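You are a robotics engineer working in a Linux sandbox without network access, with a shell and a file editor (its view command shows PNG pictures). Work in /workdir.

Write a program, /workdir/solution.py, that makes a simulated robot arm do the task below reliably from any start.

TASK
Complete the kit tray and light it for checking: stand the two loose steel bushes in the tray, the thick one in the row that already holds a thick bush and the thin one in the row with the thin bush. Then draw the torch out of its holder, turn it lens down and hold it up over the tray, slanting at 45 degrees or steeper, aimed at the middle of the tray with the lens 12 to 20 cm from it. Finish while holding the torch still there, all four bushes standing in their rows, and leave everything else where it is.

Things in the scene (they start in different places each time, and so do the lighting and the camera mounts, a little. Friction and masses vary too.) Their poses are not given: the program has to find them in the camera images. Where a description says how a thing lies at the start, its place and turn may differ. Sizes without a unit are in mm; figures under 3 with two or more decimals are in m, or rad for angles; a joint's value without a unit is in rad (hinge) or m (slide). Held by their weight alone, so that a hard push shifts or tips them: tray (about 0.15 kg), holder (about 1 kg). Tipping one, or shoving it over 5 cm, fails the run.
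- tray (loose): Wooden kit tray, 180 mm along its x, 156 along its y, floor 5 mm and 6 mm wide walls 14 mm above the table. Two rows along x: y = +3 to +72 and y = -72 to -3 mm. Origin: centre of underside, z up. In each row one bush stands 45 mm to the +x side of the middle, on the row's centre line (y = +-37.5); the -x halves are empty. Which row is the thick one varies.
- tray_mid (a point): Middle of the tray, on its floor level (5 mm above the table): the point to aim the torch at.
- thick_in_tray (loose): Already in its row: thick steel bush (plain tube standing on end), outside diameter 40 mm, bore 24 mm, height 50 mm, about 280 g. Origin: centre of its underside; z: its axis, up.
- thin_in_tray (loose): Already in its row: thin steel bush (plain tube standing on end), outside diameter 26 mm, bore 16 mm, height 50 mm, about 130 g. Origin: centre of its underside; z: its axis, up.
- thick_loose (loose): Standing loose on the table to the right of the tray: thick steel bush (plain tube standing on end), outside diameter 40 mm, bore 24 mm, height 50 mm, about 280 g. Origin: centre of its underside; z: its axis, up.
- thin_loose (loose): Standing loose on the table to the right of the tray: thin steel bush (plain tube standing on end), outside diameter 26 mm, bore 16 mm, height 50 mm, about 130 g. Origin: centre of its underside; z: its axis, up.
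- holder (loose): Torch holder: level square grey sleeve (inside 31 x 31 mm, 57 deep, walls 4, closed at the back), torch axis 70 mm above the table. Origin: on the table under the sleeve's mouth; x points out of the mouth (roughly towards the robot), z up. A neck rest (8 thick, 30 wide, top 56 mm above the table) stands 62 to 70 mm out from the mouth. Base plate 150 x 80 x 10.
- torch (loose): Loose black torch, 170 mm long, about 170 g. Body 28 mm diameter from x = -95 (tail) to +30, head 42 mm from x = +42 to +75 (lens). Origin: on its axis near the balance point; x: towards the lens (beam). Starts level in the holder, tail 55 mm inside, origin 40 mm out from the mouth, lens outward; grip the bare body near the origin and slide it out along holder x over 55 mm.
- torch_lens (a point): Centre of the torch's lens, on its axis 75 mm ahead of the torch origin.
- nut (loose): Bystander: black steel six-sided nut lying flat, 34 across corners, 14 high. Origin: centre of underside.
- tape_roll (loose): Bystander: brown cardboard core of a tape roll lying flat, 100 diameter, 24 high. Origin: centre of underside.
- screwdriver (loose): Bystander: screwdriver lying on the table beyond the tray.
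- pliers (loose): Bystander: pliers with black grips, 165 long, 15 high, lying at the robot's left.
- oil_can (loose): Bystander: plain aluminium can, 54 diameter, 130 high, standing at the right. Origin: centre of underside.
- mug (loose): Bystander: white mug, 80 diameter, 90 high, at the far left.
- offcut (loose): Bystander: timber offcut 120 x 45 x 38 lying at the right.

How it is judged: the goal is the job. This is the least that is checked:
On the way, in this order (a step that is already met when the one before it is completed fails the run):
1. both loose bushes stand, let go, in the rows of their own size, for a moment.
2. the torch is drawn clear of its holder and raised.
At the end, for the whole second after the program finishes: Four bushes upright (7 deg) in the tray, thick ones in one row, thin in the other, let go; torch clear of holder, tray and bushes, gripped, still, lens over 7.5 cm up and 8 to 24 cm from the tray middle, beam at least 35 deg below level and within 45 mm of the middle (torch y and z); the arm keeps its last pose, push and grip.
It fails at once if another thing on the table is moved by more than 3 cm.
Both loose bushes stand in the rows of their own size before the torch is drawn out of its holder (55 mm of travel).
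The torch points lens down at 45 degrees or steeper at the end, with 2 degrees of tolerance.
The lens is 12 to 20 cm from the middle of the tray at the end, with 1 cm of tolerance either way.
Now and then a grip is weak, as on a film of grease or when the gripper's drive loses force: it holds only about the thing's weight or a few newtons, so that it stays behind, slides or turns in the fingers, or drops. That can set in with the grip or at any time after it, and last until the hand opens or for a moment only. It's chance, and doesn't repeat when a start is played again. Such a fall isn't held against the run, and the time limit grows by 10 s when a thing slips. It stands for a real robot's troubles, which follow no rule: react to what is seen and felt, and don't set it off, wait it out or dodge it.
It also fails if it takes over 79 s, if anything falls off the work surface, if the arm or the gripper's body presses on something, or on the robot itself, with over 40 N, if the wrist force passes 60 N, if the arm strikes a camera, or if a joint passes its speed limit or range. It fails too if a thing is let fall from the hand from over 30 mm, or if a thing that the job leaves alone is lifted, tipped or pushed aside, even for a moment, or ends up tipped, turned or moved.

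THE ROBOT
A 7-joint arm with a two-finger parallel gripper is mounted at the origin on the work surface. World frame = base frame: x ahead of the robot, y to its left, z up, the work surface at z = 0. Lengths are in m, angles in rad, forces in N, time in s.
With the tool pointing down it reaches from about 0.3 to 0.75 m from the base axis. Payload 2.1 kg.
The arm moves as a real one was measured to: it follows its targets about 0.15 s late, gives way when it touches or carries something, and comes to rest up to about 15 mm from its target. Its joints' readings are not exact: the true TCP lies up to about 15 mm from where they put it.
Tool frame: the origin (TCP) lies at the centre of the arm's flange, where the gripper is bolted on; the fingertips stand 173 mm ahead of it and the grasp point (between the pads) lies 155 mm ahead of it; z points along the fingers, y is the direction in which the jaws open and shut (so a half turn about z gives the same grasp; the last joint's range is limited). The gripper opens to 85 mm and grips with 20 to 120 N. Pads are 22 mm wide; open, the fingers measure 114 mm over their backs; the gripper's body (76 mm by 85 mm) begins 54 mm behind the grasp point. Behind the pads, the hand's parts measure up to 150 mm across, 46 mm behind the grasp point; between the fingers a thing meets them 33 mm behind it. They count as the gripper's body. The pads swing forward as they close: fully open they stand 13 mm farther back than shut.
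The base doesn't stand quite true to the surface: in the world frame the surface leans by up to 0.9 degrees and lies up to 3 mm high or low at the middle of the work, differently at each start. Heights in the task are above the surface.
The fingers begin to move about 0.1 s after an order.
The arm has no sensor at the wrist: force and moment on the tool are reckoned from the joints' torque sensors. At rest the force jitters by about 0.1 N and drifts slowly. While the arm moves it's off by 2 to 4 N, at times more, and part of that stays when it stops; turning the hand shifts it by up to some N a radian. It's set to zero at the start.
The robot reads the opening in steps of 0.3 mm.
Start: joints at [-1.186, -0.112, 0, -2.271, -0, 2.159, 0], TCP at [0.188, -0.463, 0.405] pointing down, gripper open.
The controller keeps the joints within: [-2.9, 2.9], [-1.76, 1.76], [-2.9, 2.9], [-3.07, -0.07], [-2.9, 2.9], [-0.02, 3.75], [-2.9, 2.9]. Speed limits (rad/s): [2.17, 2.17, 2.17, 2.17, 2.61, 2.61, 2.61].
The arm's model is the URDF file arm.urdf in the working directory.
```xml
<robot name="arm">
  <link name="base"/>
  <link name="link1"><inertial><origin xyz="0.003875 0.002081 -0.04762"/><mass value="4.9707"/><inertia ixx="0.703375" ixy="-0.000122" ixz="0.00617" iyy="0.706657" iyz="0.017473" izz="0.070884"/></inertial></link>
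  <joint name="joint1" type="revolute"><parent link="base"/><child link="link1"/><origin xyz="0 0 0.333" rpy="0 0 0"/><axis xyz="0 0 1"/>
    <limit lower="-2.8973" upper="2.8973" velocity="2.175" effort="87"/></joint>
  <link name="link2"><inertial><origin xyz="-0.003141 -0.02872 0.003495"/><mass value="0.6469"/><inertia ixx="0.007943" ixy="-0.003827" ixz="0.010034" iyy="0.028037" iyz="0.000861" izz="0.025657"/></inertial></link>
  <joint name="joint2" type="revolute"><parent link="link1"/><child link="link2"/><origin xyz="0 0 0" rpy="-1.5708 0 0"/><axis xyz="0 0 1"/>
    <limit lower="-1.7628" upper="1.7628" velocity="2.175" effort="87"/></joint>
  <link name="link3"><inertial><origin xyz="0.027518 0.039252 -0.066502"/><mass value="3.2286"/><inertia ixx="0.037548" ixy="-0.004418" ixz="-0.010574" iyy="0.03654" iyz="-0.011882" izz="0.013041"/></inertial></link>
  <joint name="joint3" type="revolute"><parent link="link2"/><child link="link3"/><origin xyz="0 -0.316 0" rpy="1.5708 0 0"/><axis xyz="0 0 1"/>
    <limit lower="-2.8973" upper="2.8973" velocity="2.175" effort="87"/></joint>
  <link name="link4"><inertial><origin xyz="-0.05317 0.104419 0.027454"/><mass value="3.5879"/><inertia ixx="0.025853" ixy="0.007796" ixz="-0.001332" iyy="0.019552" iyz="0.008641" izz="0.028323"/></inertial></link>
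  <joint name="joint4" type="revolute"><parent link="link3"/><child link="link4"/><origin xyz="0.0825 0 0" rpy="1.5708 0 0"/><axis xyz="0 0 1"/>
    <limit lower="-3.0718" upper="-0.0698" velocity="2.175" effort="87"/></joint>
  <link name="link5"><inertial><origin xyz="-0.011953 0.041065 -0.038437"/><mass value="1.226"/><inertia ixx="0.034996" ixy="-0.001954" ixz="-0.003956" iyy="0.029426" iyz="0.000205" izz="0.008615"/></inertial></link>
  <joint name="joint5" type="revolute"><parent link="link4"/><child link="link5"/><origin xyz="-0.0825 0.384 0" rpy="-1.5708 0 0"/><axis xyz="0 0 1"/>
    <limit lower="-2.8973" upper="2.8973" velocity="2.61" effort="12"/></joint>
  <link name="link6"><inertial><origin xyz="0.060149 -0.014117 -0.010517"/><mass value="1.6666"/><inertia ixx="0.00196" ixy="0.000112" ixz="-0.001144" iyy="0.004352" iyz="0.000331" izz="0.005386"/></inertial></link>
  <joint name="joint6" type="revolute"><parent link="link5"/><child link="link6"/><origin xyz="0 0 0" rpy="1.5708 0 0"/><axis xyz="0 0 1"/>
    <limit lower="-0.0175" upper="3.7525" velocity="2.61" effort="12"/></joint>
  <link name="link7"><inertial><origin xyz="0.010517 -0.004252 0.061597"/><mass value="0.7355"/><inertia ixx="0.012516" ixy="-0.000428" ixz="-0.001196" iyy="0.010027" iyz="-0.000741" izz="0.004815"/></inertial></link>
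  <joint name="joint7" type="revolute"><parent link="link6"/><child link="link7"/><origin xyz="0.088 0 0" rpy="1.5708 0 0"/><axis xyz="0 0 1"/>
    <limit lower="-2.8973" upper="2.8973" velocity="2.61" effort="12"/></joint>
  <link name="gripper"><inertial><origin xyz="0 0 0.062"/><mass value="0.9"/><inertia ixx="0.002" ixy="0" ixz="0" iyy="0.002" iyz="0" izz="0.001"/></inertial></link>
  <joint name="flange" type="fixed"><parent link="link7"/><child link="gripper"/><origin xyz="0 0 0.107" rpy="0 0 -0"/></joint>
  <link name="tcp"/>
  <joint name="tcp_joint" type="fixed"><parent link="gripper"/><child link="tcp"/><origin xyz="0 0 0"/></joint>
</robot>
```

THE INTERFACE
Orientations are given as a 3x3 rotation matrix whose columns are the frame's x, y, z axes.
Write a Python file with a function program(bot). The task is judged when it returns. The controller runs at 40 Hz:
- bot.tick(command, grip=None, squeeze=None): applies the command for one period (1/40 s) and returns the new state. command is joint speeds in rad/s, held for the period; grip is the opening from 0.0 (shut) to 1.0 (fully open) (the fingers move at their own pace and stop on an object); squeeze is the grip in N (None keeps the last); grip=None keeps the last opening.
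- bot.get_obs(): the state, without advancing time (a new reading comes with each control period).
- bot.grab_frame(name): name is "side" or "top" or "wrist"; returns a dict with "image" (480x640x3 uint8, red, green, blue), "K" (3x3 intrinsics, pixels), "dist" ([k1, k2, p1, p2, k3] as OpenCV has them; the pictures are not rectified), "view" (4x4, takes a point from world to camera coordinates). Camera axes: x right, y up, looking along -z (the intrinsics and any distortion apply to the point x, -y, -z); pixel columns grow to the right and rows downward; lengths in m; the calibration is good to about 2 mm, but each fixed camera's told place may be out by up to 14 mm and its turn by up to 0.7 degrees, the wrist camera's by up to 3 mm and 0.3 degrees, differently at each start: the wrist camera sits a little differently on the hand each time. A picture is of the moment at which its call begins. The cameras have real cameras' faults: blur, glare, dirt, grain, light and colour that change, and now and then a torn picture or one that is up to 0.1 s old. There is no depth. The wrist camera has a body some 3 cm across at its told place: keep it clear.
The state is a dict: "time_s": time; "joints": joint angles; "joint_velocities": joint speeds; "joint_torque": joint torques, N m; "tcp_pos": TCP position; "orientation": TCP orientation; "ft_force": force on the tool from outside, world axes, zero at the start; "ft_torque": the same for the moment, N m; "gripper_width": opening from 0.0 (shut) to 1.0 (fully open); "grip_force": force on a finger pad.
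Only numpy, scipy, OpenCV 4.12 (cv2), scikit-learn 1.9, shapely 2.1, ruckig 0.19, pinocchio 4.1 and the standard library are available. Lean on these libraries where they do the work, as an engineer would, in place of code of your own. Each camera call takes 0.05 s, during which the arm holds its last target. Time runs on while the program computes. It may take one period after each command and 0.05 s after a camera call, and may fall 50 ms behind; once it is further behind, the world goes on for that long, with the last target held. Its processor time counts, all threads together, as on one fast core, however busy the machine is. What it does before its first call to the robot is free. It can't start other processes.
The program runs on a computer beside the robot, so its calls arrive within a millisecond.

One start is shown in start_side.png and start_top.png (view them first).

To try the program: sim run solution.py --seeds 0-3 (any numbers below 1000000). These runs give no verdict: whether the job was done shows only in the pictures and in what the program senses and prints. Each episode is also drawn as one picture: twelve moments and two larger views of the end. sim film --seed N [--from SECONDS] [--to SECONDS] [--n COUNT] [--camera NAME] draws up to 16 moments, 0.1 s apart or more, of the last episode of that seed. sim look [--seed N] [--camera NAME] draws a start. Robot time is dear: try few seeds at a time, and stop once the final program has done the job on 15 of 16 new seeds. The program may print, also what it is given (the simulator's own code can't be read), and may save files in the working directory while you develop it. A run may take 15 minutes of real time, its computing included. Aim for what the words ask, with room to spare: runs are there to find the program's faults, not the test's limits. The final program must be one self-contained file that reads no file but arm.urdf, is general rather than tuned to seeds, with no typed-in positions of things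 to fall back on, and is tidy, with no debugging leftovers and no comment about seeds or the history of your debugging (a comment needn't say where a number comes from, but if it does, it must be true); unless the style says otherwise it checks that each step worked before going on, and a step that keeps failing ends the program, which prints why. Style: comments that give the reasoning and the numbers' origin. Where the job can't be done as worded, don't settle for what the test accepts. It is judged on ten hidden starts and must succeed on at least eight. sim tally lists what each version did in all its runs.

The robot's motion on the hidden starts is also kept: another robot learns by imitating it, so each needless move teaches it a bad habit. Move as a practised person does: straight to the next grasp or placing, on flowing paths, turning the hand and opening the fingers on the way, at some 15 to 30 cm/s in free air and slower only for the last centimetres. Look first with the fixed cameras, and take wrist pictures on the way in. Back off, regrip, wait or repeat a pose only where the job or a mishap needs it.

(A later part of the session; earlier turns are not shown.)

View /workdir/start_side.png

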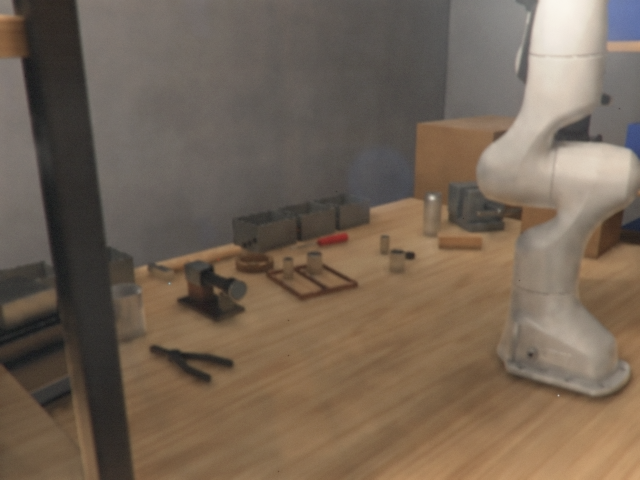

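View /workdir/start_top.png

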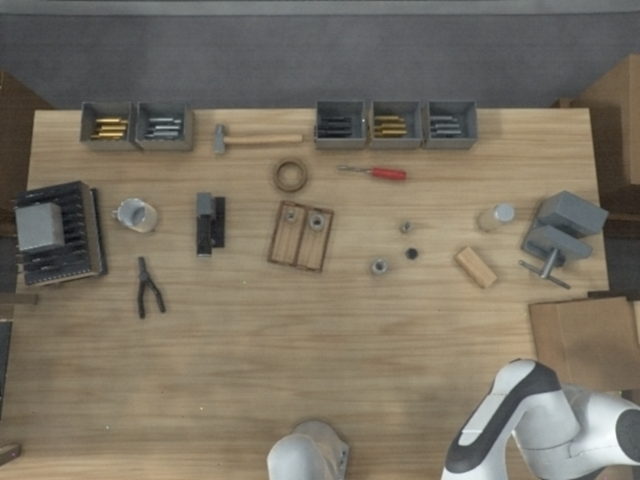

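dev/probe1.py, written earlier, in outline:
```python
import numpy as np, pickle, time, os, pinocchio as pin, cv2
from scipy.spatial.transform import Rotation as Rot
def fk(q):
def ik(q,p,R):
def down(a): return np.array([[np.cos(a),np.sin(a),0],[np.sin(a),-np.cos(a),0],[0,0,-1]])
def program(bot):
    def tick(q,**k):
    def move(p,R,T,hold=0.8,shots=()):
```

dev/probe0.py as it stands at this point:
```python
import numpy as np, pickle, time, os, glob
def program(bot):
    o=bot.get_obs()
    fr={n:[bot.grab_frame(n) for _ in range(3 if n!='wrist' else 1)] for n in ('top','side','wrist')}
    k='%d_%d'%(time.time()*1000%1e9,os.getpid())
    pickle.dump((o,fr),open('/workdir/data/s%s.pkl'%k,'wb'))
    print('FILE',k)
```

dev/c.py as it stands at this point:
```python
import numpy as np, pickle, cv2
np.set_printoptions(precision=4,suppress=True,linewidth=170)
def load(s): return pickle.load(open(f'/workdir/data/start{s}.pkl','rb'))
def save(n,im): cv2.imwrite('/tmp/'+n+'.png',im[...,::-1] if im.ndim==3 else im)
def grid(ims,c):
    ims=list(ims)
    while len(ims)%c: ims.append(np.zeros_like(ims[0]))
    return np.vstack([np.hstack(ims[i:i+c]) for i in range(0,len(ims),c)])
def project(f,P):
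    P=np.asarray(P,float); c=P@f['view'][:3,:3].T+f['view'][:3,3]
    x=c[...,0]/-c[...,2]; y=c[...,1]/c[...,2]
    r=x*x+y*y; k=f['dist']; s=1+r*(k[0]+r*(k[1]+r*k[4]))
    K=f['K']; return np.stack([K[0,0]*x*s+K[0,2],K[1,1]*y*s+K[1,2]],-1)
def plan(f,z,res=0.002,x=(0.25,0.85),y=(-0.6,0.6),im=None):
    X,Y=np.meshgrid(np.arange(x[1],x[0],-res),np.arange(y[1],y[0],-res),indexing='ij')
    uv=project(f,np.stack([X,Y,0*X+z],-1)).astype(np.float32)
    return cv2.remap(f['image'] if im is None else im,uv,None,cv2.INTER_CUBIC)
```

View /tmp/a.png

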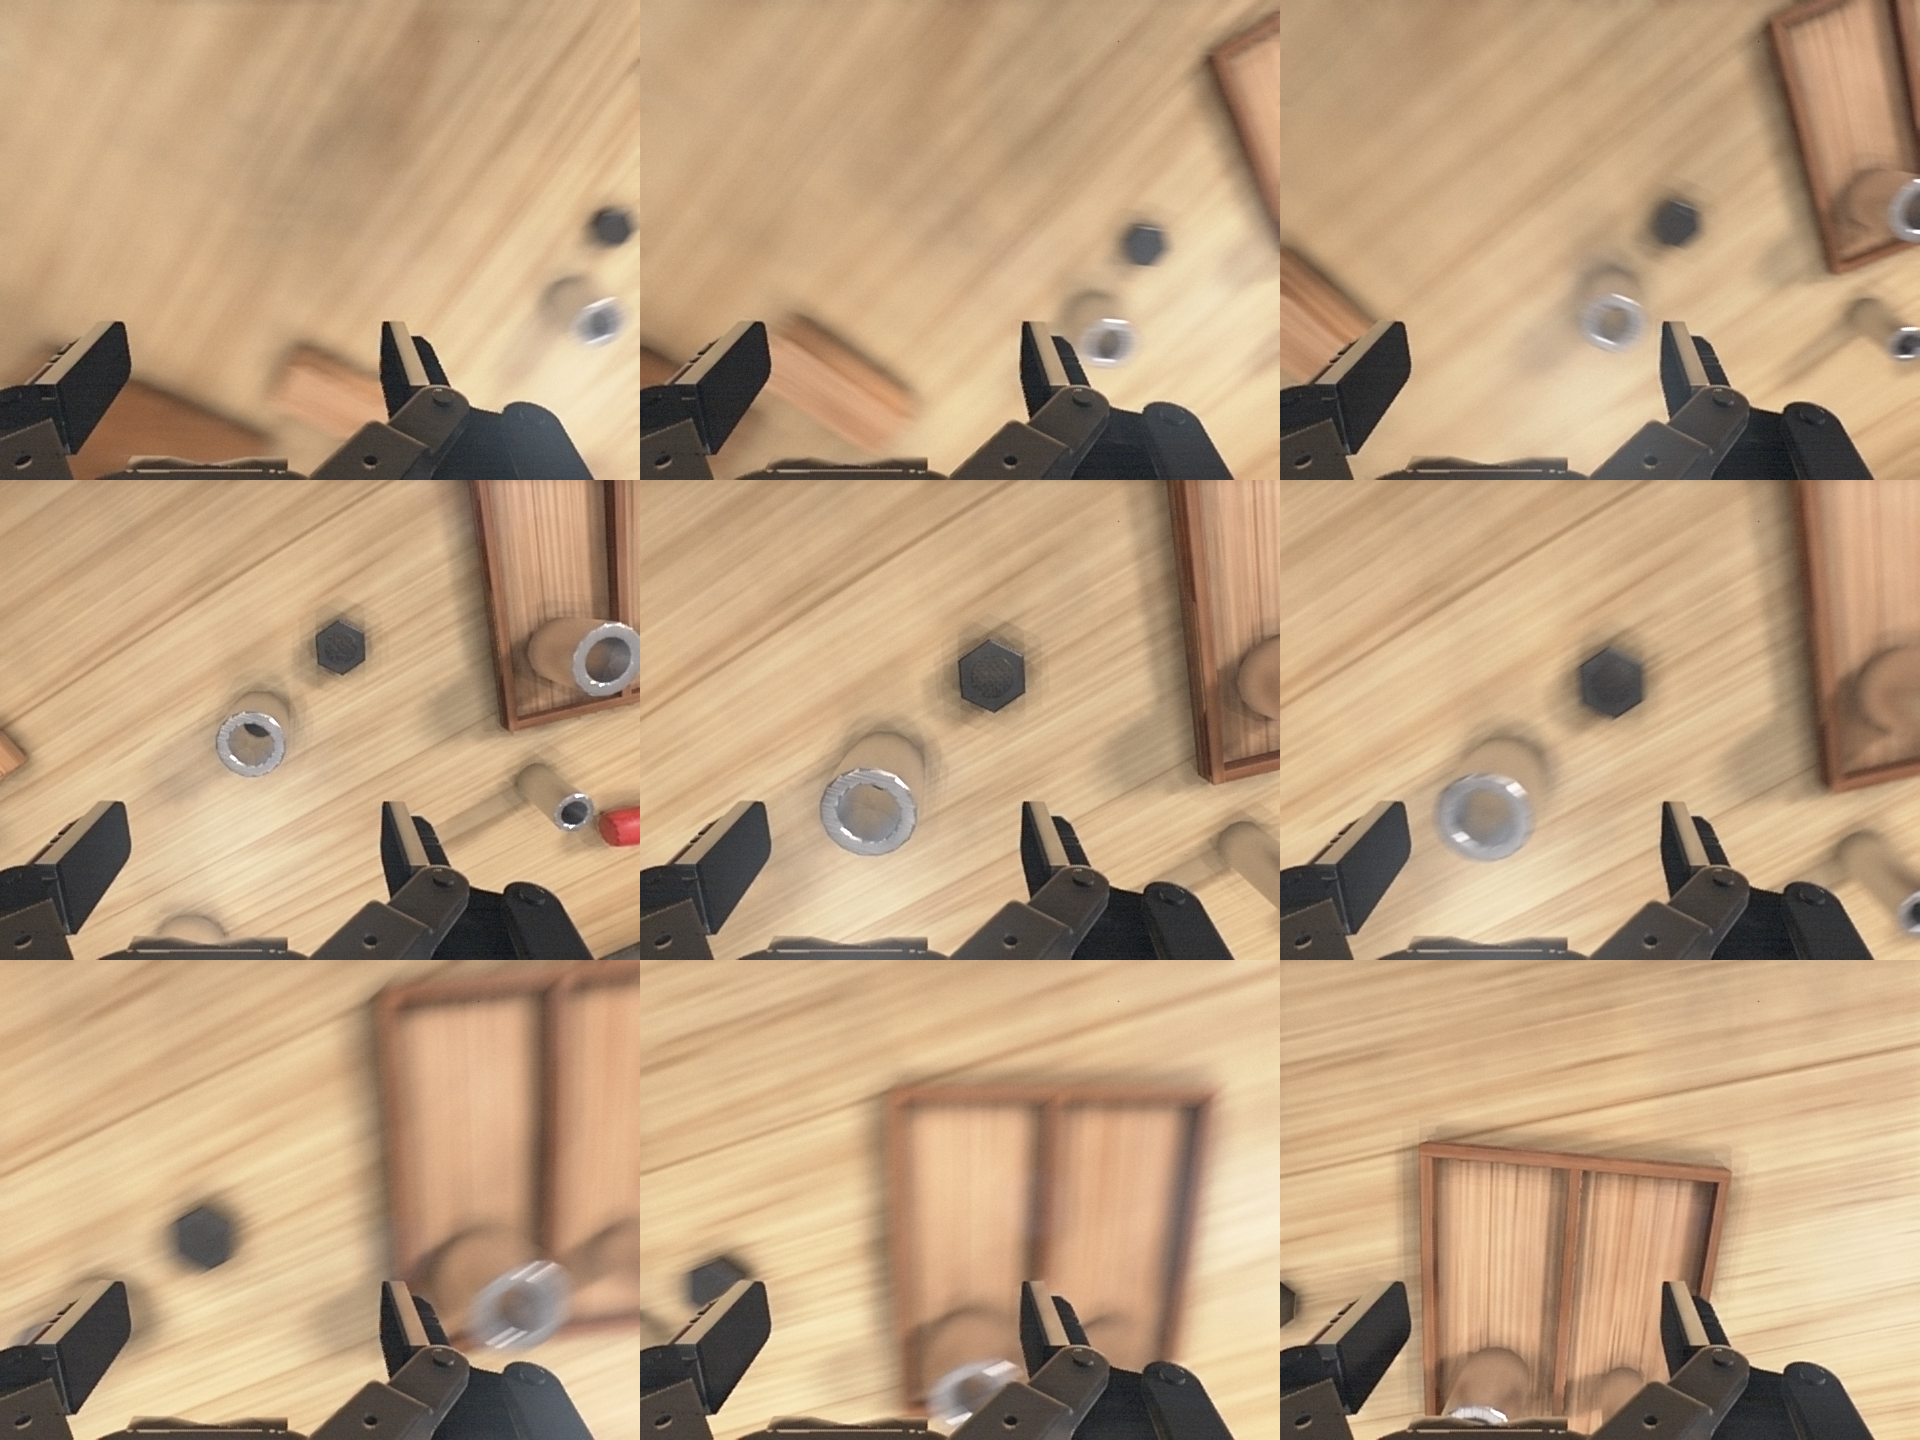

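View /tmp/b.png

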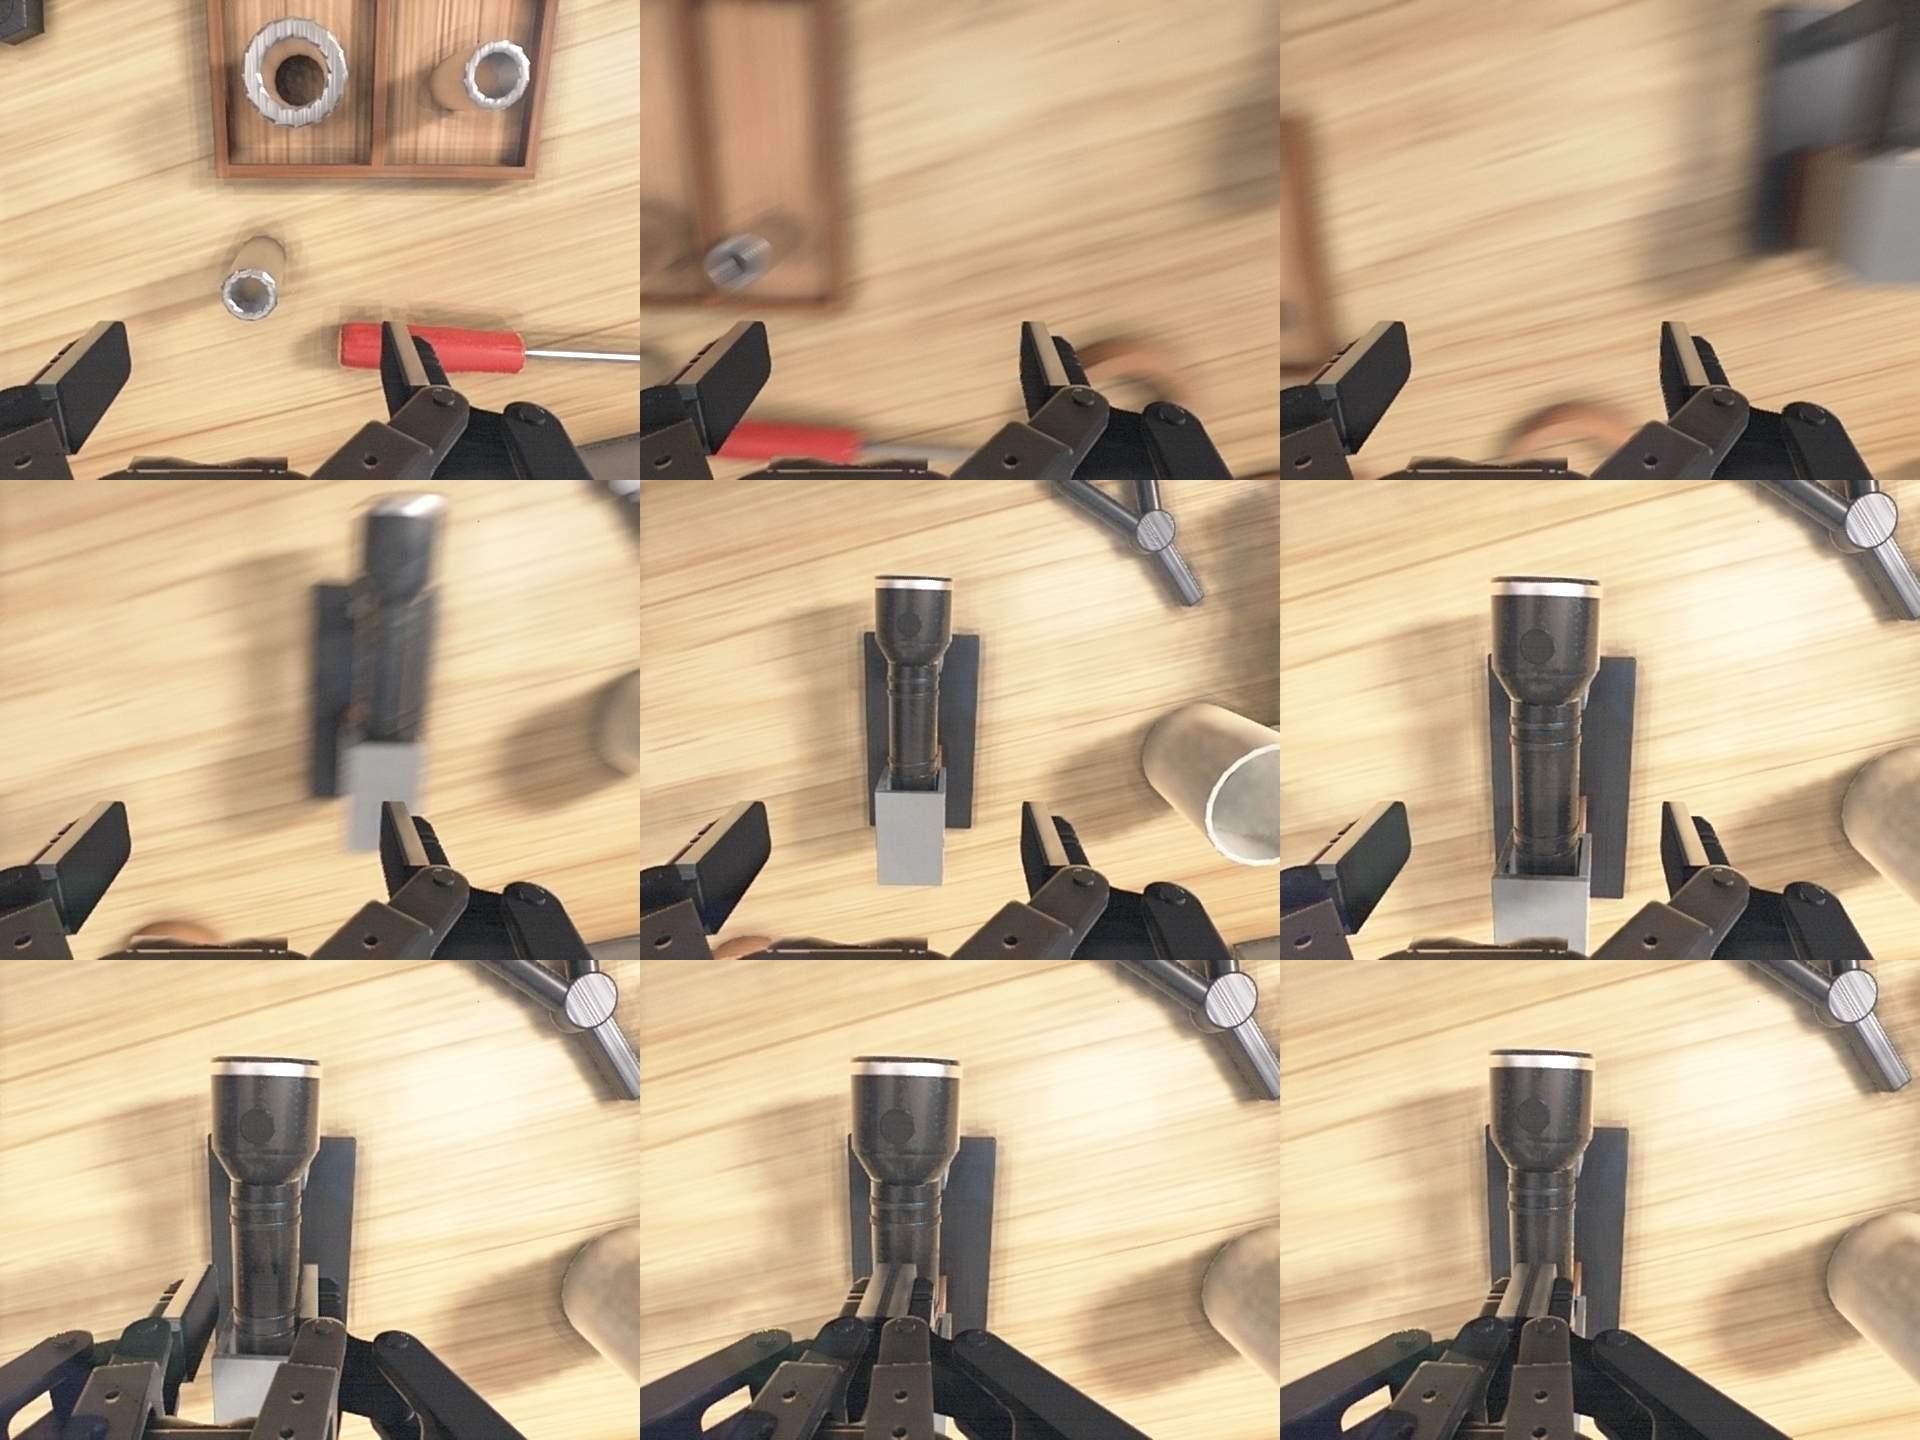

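```bash
cd /workdir/dev; cat > ident.py <<'E'
from c import *
from probe1 import *
from scipy.optimize import least_squares
log,fr=pickle.load(open('../data/probe1.pkl','rb'))
t=np.array([o['time_s'] for _,o in log]); QT=np.array([a for a,_ in log]); Q=np.array([o['joints'] for _,o in log]); V=np.array([o['joint_velocities'] for _,o in log]); TAU=np.array([o['joint_torque'] for _,o in log])
Kq=np.diag([40,30,50,25,35,25,10.]);Kx=np.diag([750,750,750,15,15,15.]);Dq=np.diag([4,6,5,5,3,2,1.]);Dx=np.diag([37,37,37,2,2,2.])
A=np.gradient(V,t,axis=0)
for i in range(0,560,10):
    J=pin.computeFrameJacobian(M,D,Q[i],F,pin.LOCAL_WORLD_ALIGNED).copy()
    K=Kq+J.T@Kx@J; Dm=Dq+J.T@Dx@J
    qt=(QT[i]+QT[i-1])/2 if i else QT[0]
    u=K@(qt-Q[i])-Dm@V[i]; g=pin.computeGeneralizedGravity(M,D,Q[i]).copy()
    print('%.2f'%t[i],(u-(pin.rnea(M,D,Q[i],V[i],A[i])-g)).round(2),V[i].round(2),(TAU[i]-g).round(2))
for i in range(55,80): print(t[i].round(3),QT[i,1].round(4),Q[i,1].round(4),V[i,1].round(3))
E
python3 ident.py
```

```text
0.07 [ 0.06 -0.06  0.06  0.04  0.    0.    0.  ] [ 0. -0.  0.  0. -0. -0.  0.] [-0.13 -0.29 -0.14  0.19 -0.02  0.02 -0.06]
0.33 [ 4.01  1.08  3.78 -0.77  0.21  0.08 -0.28] [ 0.01  0.    0.01 -0.   -0.   -0.    0.  ] [ 2.54  0.48  2.42 -0.73  0.24 -0.25 -0.19]
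0.57 [ 9.39  2.62  8.16 -0.87  0.86  1.06 -0.11] [ 0.33  0.11  0.14  0.   -0.    0.07  0.  ] [ 3.51 -0.17  3.21  1.27  1.01  1.51  0.41]
0.88 [4.72 1.84 3.71 1.78 0.46 0.84 0.44] [ 0.67  0.38  0.1   0.18 -0.    0.25  0.03] [2.21 0.4  2.   3.57 1.09 1.77 0.7 ]
1.18 [ 4.1   1.98  2.96  2.03 -0.36  0.86 -0.29] [ 0.66  0.57  0.01  0.52 -0.    0.09  0.  ] [ 3.35  0.56  3.06  3.04  0.31  1.72 -0.05]
1.48 [ 2.57  1.17  0.36  1.63 -0.74  0.49 -0.49] [ 0.39  0.49 -0.04  0.52 -0.    0.   -0.13] [ 2.37 -2.04  1.02  4.4   0.17  2.19 -0.19]
1.73 [ 2.03  0.64 -0.15  1.45 -0.46 -0.14 -0.49] [ 0.17  0.21 -0.09  0.24 -0.   -0.   -0.12] [ 2.22 -3.1   1.08  4.7   0.3   1.63 -0.19]
1.98 [ 1.02  0.27 -0.51  1.2  -0.38 -0.49 -0.44] [ 0.02  0.   -0.04  0.01  0.   -0.   -0.04] [ 1.5  -2.35  0.38  4.51  0.19  1.24 -0.24]
2.23 [ 1.07 -0.11 -0.45  1.23 -0.38 -0.51 -0.45] [ 0. -0.  0.  0.  0.  0.  0.] [ 2.46 -3.43  1.24  5.55  0.39  1.58 -0.2 ]
2.48 [ 1.03 -0.07 -0.49  1.21 -0.37 -0.51 -0.44] [ 0.  0.  0. -0. -0.  0. -0.] [ 2.51 -3.46  1.3   5.6   0.41  1.61 -0.2 ]
2.77 [ 1.19  0.8  -0.66  0.63 -0.3  -0.54 -0.45] [ 0. -0. -0.  0. -0.  0. -0.] [ 2.53 -3.35  1.15  5.48  0.43  1.55 -0.21]
3.02 [ 1.07  5.36 -0.63 -3.17 -0.2   0.47 -0.45] [ 0.02  0.14 -0.02 -0.    0.    0.   -0.  ] [ 3.    1.65  1.64  0.85  0.49  1.55 -0.32]
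3.27 [ 1.15  3.63 -0.53 -2.43 -0.23  0.63 -0.44] [ 0.    0.32 -0.01 -0.02 -0.    0.32 -0.  ] [ 2.86 -1.48  1.51  2.4   0.43  2.41 -0.24]
3.52 [ 1.11  0.15 -0.56  0.24 -0.27  0.67 -0.45] [ 0.    0.04 -0.    0.    0.    0.06  0.  ] [ 2.54 -4.75  1.26  4.77  0.34  2.58 -0.22]
3.77 [ 1.07 -2.08 -0.56  1.08 -0.23  0.74 -0.44] [-0.  0.  0.  0. -0.  0. -0.] [ 3.07 -4.76  1.87  4.63  0.5   2.48 -0.25]
4.03 [ 1.22 -2.07 -0.43  1.1  -0.24  0.75 -0.44] [-0.  0. -0.  0. -0.  0. -0.] [ 3.02 -4.71  1.82  4.66  0.49  2.52 -0.24]
4.33 [ 1.12 -2.11 -0.51  1.12 -0.24  0.75 -0.45] [ 0. -0. -0.  0.  0. -0.  0.] [ 2.95 -4.75  1.76  4.65  0.48  2.49 -0.25]
4.58 [ 3.72 -2.6   2.09 -1.2  -0.35  0.49 -0.55] [ 0.03  0.   -0.   -0.    0.    0.   -0.  ] [ 4.28 -4.88  3.13  3.37  0.47  2.29 -0.26]
4.88 [ 3.49 -3.05  2.81 -1.65 -0.35  0.69 -0.13] [ 0.28 -0.29  0.05 -0.45  0.    0.12  0.  ] [ 4.3  -6.47  4.28  2.42  0.38  2.45  0.14]
5.17 [ 4.08 -2.78  3.14 -1.5  -0.25  0.66  0.44] [ 0.4  -0.42  0.09 -0.6   0.    0.16  0.  ] [ 4.53 -4.96  4.46  3.    0.64  2.72  0.78]
5.47 [ 3.03 -2.35  2.27 -0.94 -0.11  0.72  0.54] [ 0.42 -0.31  0.02 -0.4  -0.    0.1   0.11] [ 2.85 -4.27  3.    3.57  0.77  2.74  0.84]
5.72 [ 2.71 -2.1   0.47 -0.86  0.02  0.71  0.5 ] [ 0.19 -0.14  0.   -0.17 -0.    0.04  0.03] [ 2.23 -2.7   1.07  2.62  0.73  2.45  0.76]
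5.97 [ 0.93 -1.84 -0.53 -0.55  0.06  0.77  0.39] [ 0.05 -0.02 -0.07 -0.02  0.    0.01 -0.  ] [ 2.26 -3.68  1.22  3.59  0.89  2.83  0.64]
6.22 [ 0.95 -1.66 -0.5  -0.52  0.07  0.78  0.36] [ 0. -0.  0. -0. -0.  0.  0.] [ 2.2  -4.36  0.95  3.93  0.7   2.95  0.63]
6.47 [ 0.94 -1.63 -0.51 -0.53  0.07  0.78  0.36] [ 0. -0. -0. -0. -0.  0.  0.] [ 1.89 -4.14  0.63  3.79  0.66  2.91  0.64]
6.78 [ 1.04 -1.67 -0.66 -0.47  0.1   0.79  0.36] [ 0.  0.  0.  0.  0. -0. -0.] [ 1.89 -4.22  0.61  3.86  0.66  2.95  0.64]
7.03 [ 0.1  -0.48 -1.47  3.43  0.2   1.06  0.39] [ 0.01  0.   -0.03  0.01  0.    0.03 -0.  ] [ 2.23 -4.37  0.94  6.92  0.92  3.29  0.64]
7.28 [-2.09  1.36 -2.19  6.28  0.37  0.08  0.42] [ 0.    0.28 -0.08  0.47 -0.   -0.   -0.  ] [ 1.07 -0.05  1.02  6.4   0.99  1.85  0.61]
7.53 [-2.61  1.08 -2.14  6.99  0.5  -0.46  0.53] [-0.1   0.62 -0.02  0.92 -0.   -0.29 -0.  ] [ 0.68 -1.44  1.15  5.58  1.06  1.12  0.69]
7.78 [-1.91  0.89 -1.33  4.55  0.53 -0.73  0.64] [-0.08  0.58  0.    0.91  0.   -0.36  0.01] [ 0.8  -3.34  1.28  5.44  1.13  1.42  0.92]
8.03 [-0.93  0.42 -0.12  1.56  0.44 -0.98  0.57] [-0.02  0.29  0.    0.46 -0.   -0.21  0.03] [ 1.23 -4.08  2.12  5.12  1.15  1.37  0.89]
8.28 [-0.54  0.39  0.27  1.12  0.39 -1.07  0.55] [ 0.    0.02  0.    0.04  0.   -0.04  0.01] [ 2.13 -2.91  3.25  5.43  1.36  1.46  0.89]
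8.53 [-0.47  0.02  0.34  1.21  0.38 -1.06  0.55] [ 0.  0. -0. -0.  0. -0.  0.] [ 2.19 -2.63  3.32  5.32  1.37  1.34  0.88]
8.78 [-0.43  0.2   0.36  1.1   0.39 -1.09  0.55] [ 0. -0.  0. -0. -0.  0. -0.] [ 2.08 -2.75  3.22  5.36  1.34  1.33  0.87]
9.07 [-0.18  0.16  0.63  1.06  0.37 -1.09  0.55] [ 0.  0. -0. -0. -0. -0.  0.] [ 2.32 -2.8   3.48  5.46  1.38  1.4   0.87]
9.32 [ 2.72 -1.42  2.57  0.17  0.37 -1.09  0.61] [-0.    0.    0.04 -0.    0.   -0.01  0.04] [ 3.57 -3.49  3.99  4.43  1.16  1.11  0.85]
9.57 [ 6.59 -4.    5.16 -1.66  0.35 -0.99  0.69] [ 0.15 -0.07  0.04 -0.1   0.   -0.    0.17] [ 4.89 -6.38  4.52  3.16  1.13  1.36  0.92]
9.82 [ 9.96 -4.65  7.97 -1.67  0.3  -0.49  0.76] [ 0.32 -0.32  0.04 -0.38  0.    0.    0.33] [ 3.73 -6.36  3.74  3.33  0.97  1.77  0.89]
10.07 [12.36 -4.84 10.06 -1.01  0.26 -0.01  0.81] [ 0.46 -0.38  0.05 -0.42 -0.    0.    0.47] [ 1.46 -5.53  1.62  3.76  0.55  2.45  0.92]
10.38 [12.72 -4.2  10.43 -0.05  0.08  0.03  0.78] [ 0.39 -0.23 -0.   -0.22  0.   -0.    0.38] [-2.85 -4.04 -2.26  3.74  0.08  2.45  0.82]
10.62 [11.44 -3.64  9.15  0.83  0.21 -0.7   0.8 ] [ 0.62 -0.12  0.04 -0.02 -0.   -0.    0.6 ] [ 1.19 -4.26  1.17  3.43  0.31  1.59  0.87]
10.93 [ 8.82 -3.02  6.19  3.07  0.15 -0.93  0.76] [ 0.35 -0.04 -0.    0.04  0.   -0.05  0.35] [ 2.01 -5.63  0.95  7.25  0.16  1.98  0.84]
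11.22 [ 5.29 -0.25  2.81  2.48 -0.01 -0.91  0.59] [ 0.23 -0.   -0.05  0.1  -0.   -0.1   0.19] [-4.32 -1.97 -4.98  5.34 -0.18  1.48  0.78]
11.47 [ 2.25  0.33  0.22  1.78  0.11 -0.98  0.56] [ 0.18  0.06 -0.03  0.13 -0.   -0.07  0.14] [-1.52 -2.35 -2.78  5.8  -0.05  1.55  0.8 ]
11.72 [ 0.61  0.56 -0.9   1.25  0.11 -1.04  0.53] [ 0.04  0.03 -0.05  0.04  0.   -0.02  0.  ] [-1.33 -2.17 -2.38  5.19  0.13  1.26  0.74]
11.97 [ 0.52  0.36 -0.88  1.33  0.13 -1.03  0.5 ] [ 0.  0.  0.  0.  0. -0. -0.] [-0.95 -2.27 -2.23  5.19 -0.02  1.15  0.71]
12.22 [ 0.6   0.37 -0.8   1.32  0.13 -1.03  0.51] [ 0. -0.  0.  0.  0. -0. -0.] [-1.15 -2.45 -2.4   5.41 -0.02  1.24  0.74]
12.47 [ 0.59  0.37 -0.81  1.33  0.13 -1.03  0.5 ] [-0.  0.  0. -0. -0.  0. -0.] [-1.31 -2.42 -2.57  5.41 -0.05  1.25  0.74]
12.78 [ 0.61  3.09 -0.94 -0.95  0.17 -0.98  0.5 ] [ 0.    0.02 -0.    0.   -0.   -0.    0.  ] [-1.58 -1.01 -2.98  3.96 -0.13  0.99  0.72]
13.03 [ 0.73  5.53 -0.79 -3.8   0.19  0.81  0.5 ] [ 0.    0.23 -0.   -0.02  0.    0.08 -0.  ] [-1.73  0.95 -3.13  2.22 -0.14  3.38  0.8 ]
13.28 [ 0.7   1.53 -0.79 -1.33  0.13  0.67  0.49] [ 0.    0.23 -0.   -0.02  0.    0.24 -0.  ] [-0.47 -4.89 -1.77  5.05  0.16  3.42  0.72]
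13.53 [ 0.74 -2.31 -0.71  0.95  0.16  0.77  0.48] [ 0.   -0.   -0.    0.    0.    0.02 -0.  ] [-2.68 -4.21 -4.05  4.9  -0.22  3.25  0.85]
13.78 [ 0.67 -2.04 -0.78  0.82  0.17  0.78  0.49] [ 0.  0.  0.  0.  0. -0. -0.] [-1.41 -4.84 -2.73  5.27  0.02  3.33  0.78]
14.03 [ 0.65 -1.99 -0.79  0.77  0.16  0.77  0.49] [ 0. -0.  0.  0.  0. -0.  0.] [-1.58 -4.81 -2.9   5.26 -0.01  3.33  0.78]
14.32 [ 0.7  -2.05 -0.75  0.83  0.17  0.78  0.49] [ 0.  0. -0. -0. -0.  0.  0.] [-1.61 -4.79 -2.94  5.27 -0.02  3.34  0.79]
14.57 [ 0.66 -2.07 -0.79  0.8   0.17  0.77  0.49] [ 0.  0.  0.  0. -0.  0.  0.] [-1.36 -4.81 -2.67  5.32  0.04  3.37  0.77]
1.6 0.3577 0.3046 0.32
1.625 0.3613 0.3122 0.295
1.65 0.3642 0.3193 0.272
1.675 0.3663 0.3259 0.252
1.7 0.3677 0.3319 0.23
1.725 0.3687 0.3374 0.207
1.75 0.3691 0.3423 0.185
1.775 0.3693 0.3466 0.161
1.8 0.3693 0.3503 0.136
1.825 0.3693 0.3534 0.113
1.85 0.3693 0.356 0.09
1.875 0.3693 0.3579 0.066
1.9 0.3693 0.3594 0.049
1.925 0.3693 0.3603 0.029
1.95 0.3693 0.3609 0.015
1.975 0.3693 0.3611 0.003
2.0 0.3693 0.3611 -0.002
2.025 0.3693 0.3611 0.001
2.05 0.3693 0.3611 -0.0
2.075 0.3693 0.3611 0.0
2.1 0.3693 0.3611 -0.0
2.125 0.3693 0.3611 0.001
2.15 0.3693 0.3611 -0.0
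2.175 0.3693 0.3611 0.001
2.2 0.3693 0.3611 -0.0
```

```bash
cd /workdir/dev; cat > ident.py <<'E'
from c import *
from probe1 import *
from scipy.optimize import least_squares
log,fr=pickle.load(open('../data/probe1.pkl','rb'))
t=np.array([o['time_s'] for _,o in log]); QT=np.array([a for a,_ in log]); Q=np.array([o['joints'] for _,o in log]); V=np.array([o['joint_velocities'] for _,o in log])
A=np.gradient(V,t,axis=0)
tt=np.r_[t-0.025,t]; qq=np.r_[np.vstack([QT[:1],QT[:-1]]),QT]; o=np.argsort(tt+np.r_[0*t+1e-6,0*t]); tt=tt[o]; qq=qq[o]
Js=np.array([pin.computeFrameJacobian(M,D,q,F,pin.LOCAL_WORLD_ALIGNED).copy() for q in Q])
I=np.array([pin.rnea(M,D,Q[i],V[i],A[i]).copy()-pin.computeGeneralizedGravity(M,D,Q[i]) for i in range(len(t))])
Kq=np.array([40,30,50,25,35,25,10.])
ok=(abs(V)>0.02)
def res(x):
    d=x[0]; qt=np.stack([np.interp(t-d,tt,qq[:,j]) for j in range(7)],1)
    e=qt-Q; kx=np.r_[[x[1]]*3,[x[2]]*3]; dx=np.r_[[x[3]]*3,[x[4]]*3]
    w=kx*np.einsum('nij,nj->ni',Js,e)-dx*np.einsum('nij,nj->ni',Js,V)
    u=Kq*e+np.einsum('nij,ni->nj',Js,w)-x[5:12]*V-I-x[26]*A-x[12:19]*np.sign(V)-x[19:26]
    return np.r_[u[ok],0.3*x[19:26],0.01*(x[9]-3)]
x=np.r_[0.02,750,15,37,2,4,6,5,5,3,2,1,np.ones(7)*.5,np.zeros(7),0.1]
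r=least_squares(res,x,loss='soft_l1',f_scale=0.2,x_scale=abs(x)+0.1); x=r.x
print(x[:5],x[5:12],x[12:19],x[19:26],x[26],np.std(r.fun),sep='\n')
E
python3 ident.py
```

```text
[  0.0697 687.2436  11.6066  32.7522   1.8213]
[4.783  6.5184 4.3069 5.1573 3.     1.9416 0.8776]
[ 0.7892  1.245   0.7313  0.9342 24.4276  0.8476  0.4216]
[ 0.1296 -0.8055  0.085   0.2892 -0.     -0.1487  0.0737]
0.0908028212505918
0.1410282207354375
```

```bash
cd /workdir; sim run dev/probe0.py --seeds 12-31 > /tmp/o; python3 - <<'E'
import re,os
t=open('/tmp/o').read()
for s,k in re.findall(r'seed (\d+):.*?FILE (\S+)',t,re.S): os.rename(f'/workdir/data/s{k}.pkl',f'/workdir/data/start{s}.pkl')
E
cd dev; python3 - <<'E'
from c import *
from probe1 import *
out=[]
for s in range(12,32):
    f=load(s)[1]['top']
    im=np.median([a['image'] for a in f],0).astype(np.uint8)
    out.append(plan(f[0],0.05,im=im,x=(0.25,0.85),y=(-0.65,0.55),res=0.0025))
save('a',grid(out,4))
log,fr=pickle.load(open('../data/probe1.pkl','rb'))
def zoom(f,P,r,k):
    u,v=project(f,P).astype(int); return cv2.resize(f['image'][v-r:v+r,u-r:u+r],None,fx=k,fy=k,interpolation=cv2.INTER_CUBIC)
save('b',np.hstack([cv2.resize(fr[14][1]['image'][70:430,180:380],None,fx=3,fy=3,interpolation=cv2.INTER_CUBIC),cv2.resize(fr[15][1]['image'][80:440,180:380],None,fx=3,fy=3,interpolation=cv2.INTER_CUBIC),cv2.resize(load(5)[1]['side'][0]['image'][235:355,170:270],None,fx=9,fy=9,interpolation=cv2.INTER_CUBIC)]))
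E
```

View /tmp/a.png

View /tmp/b.png

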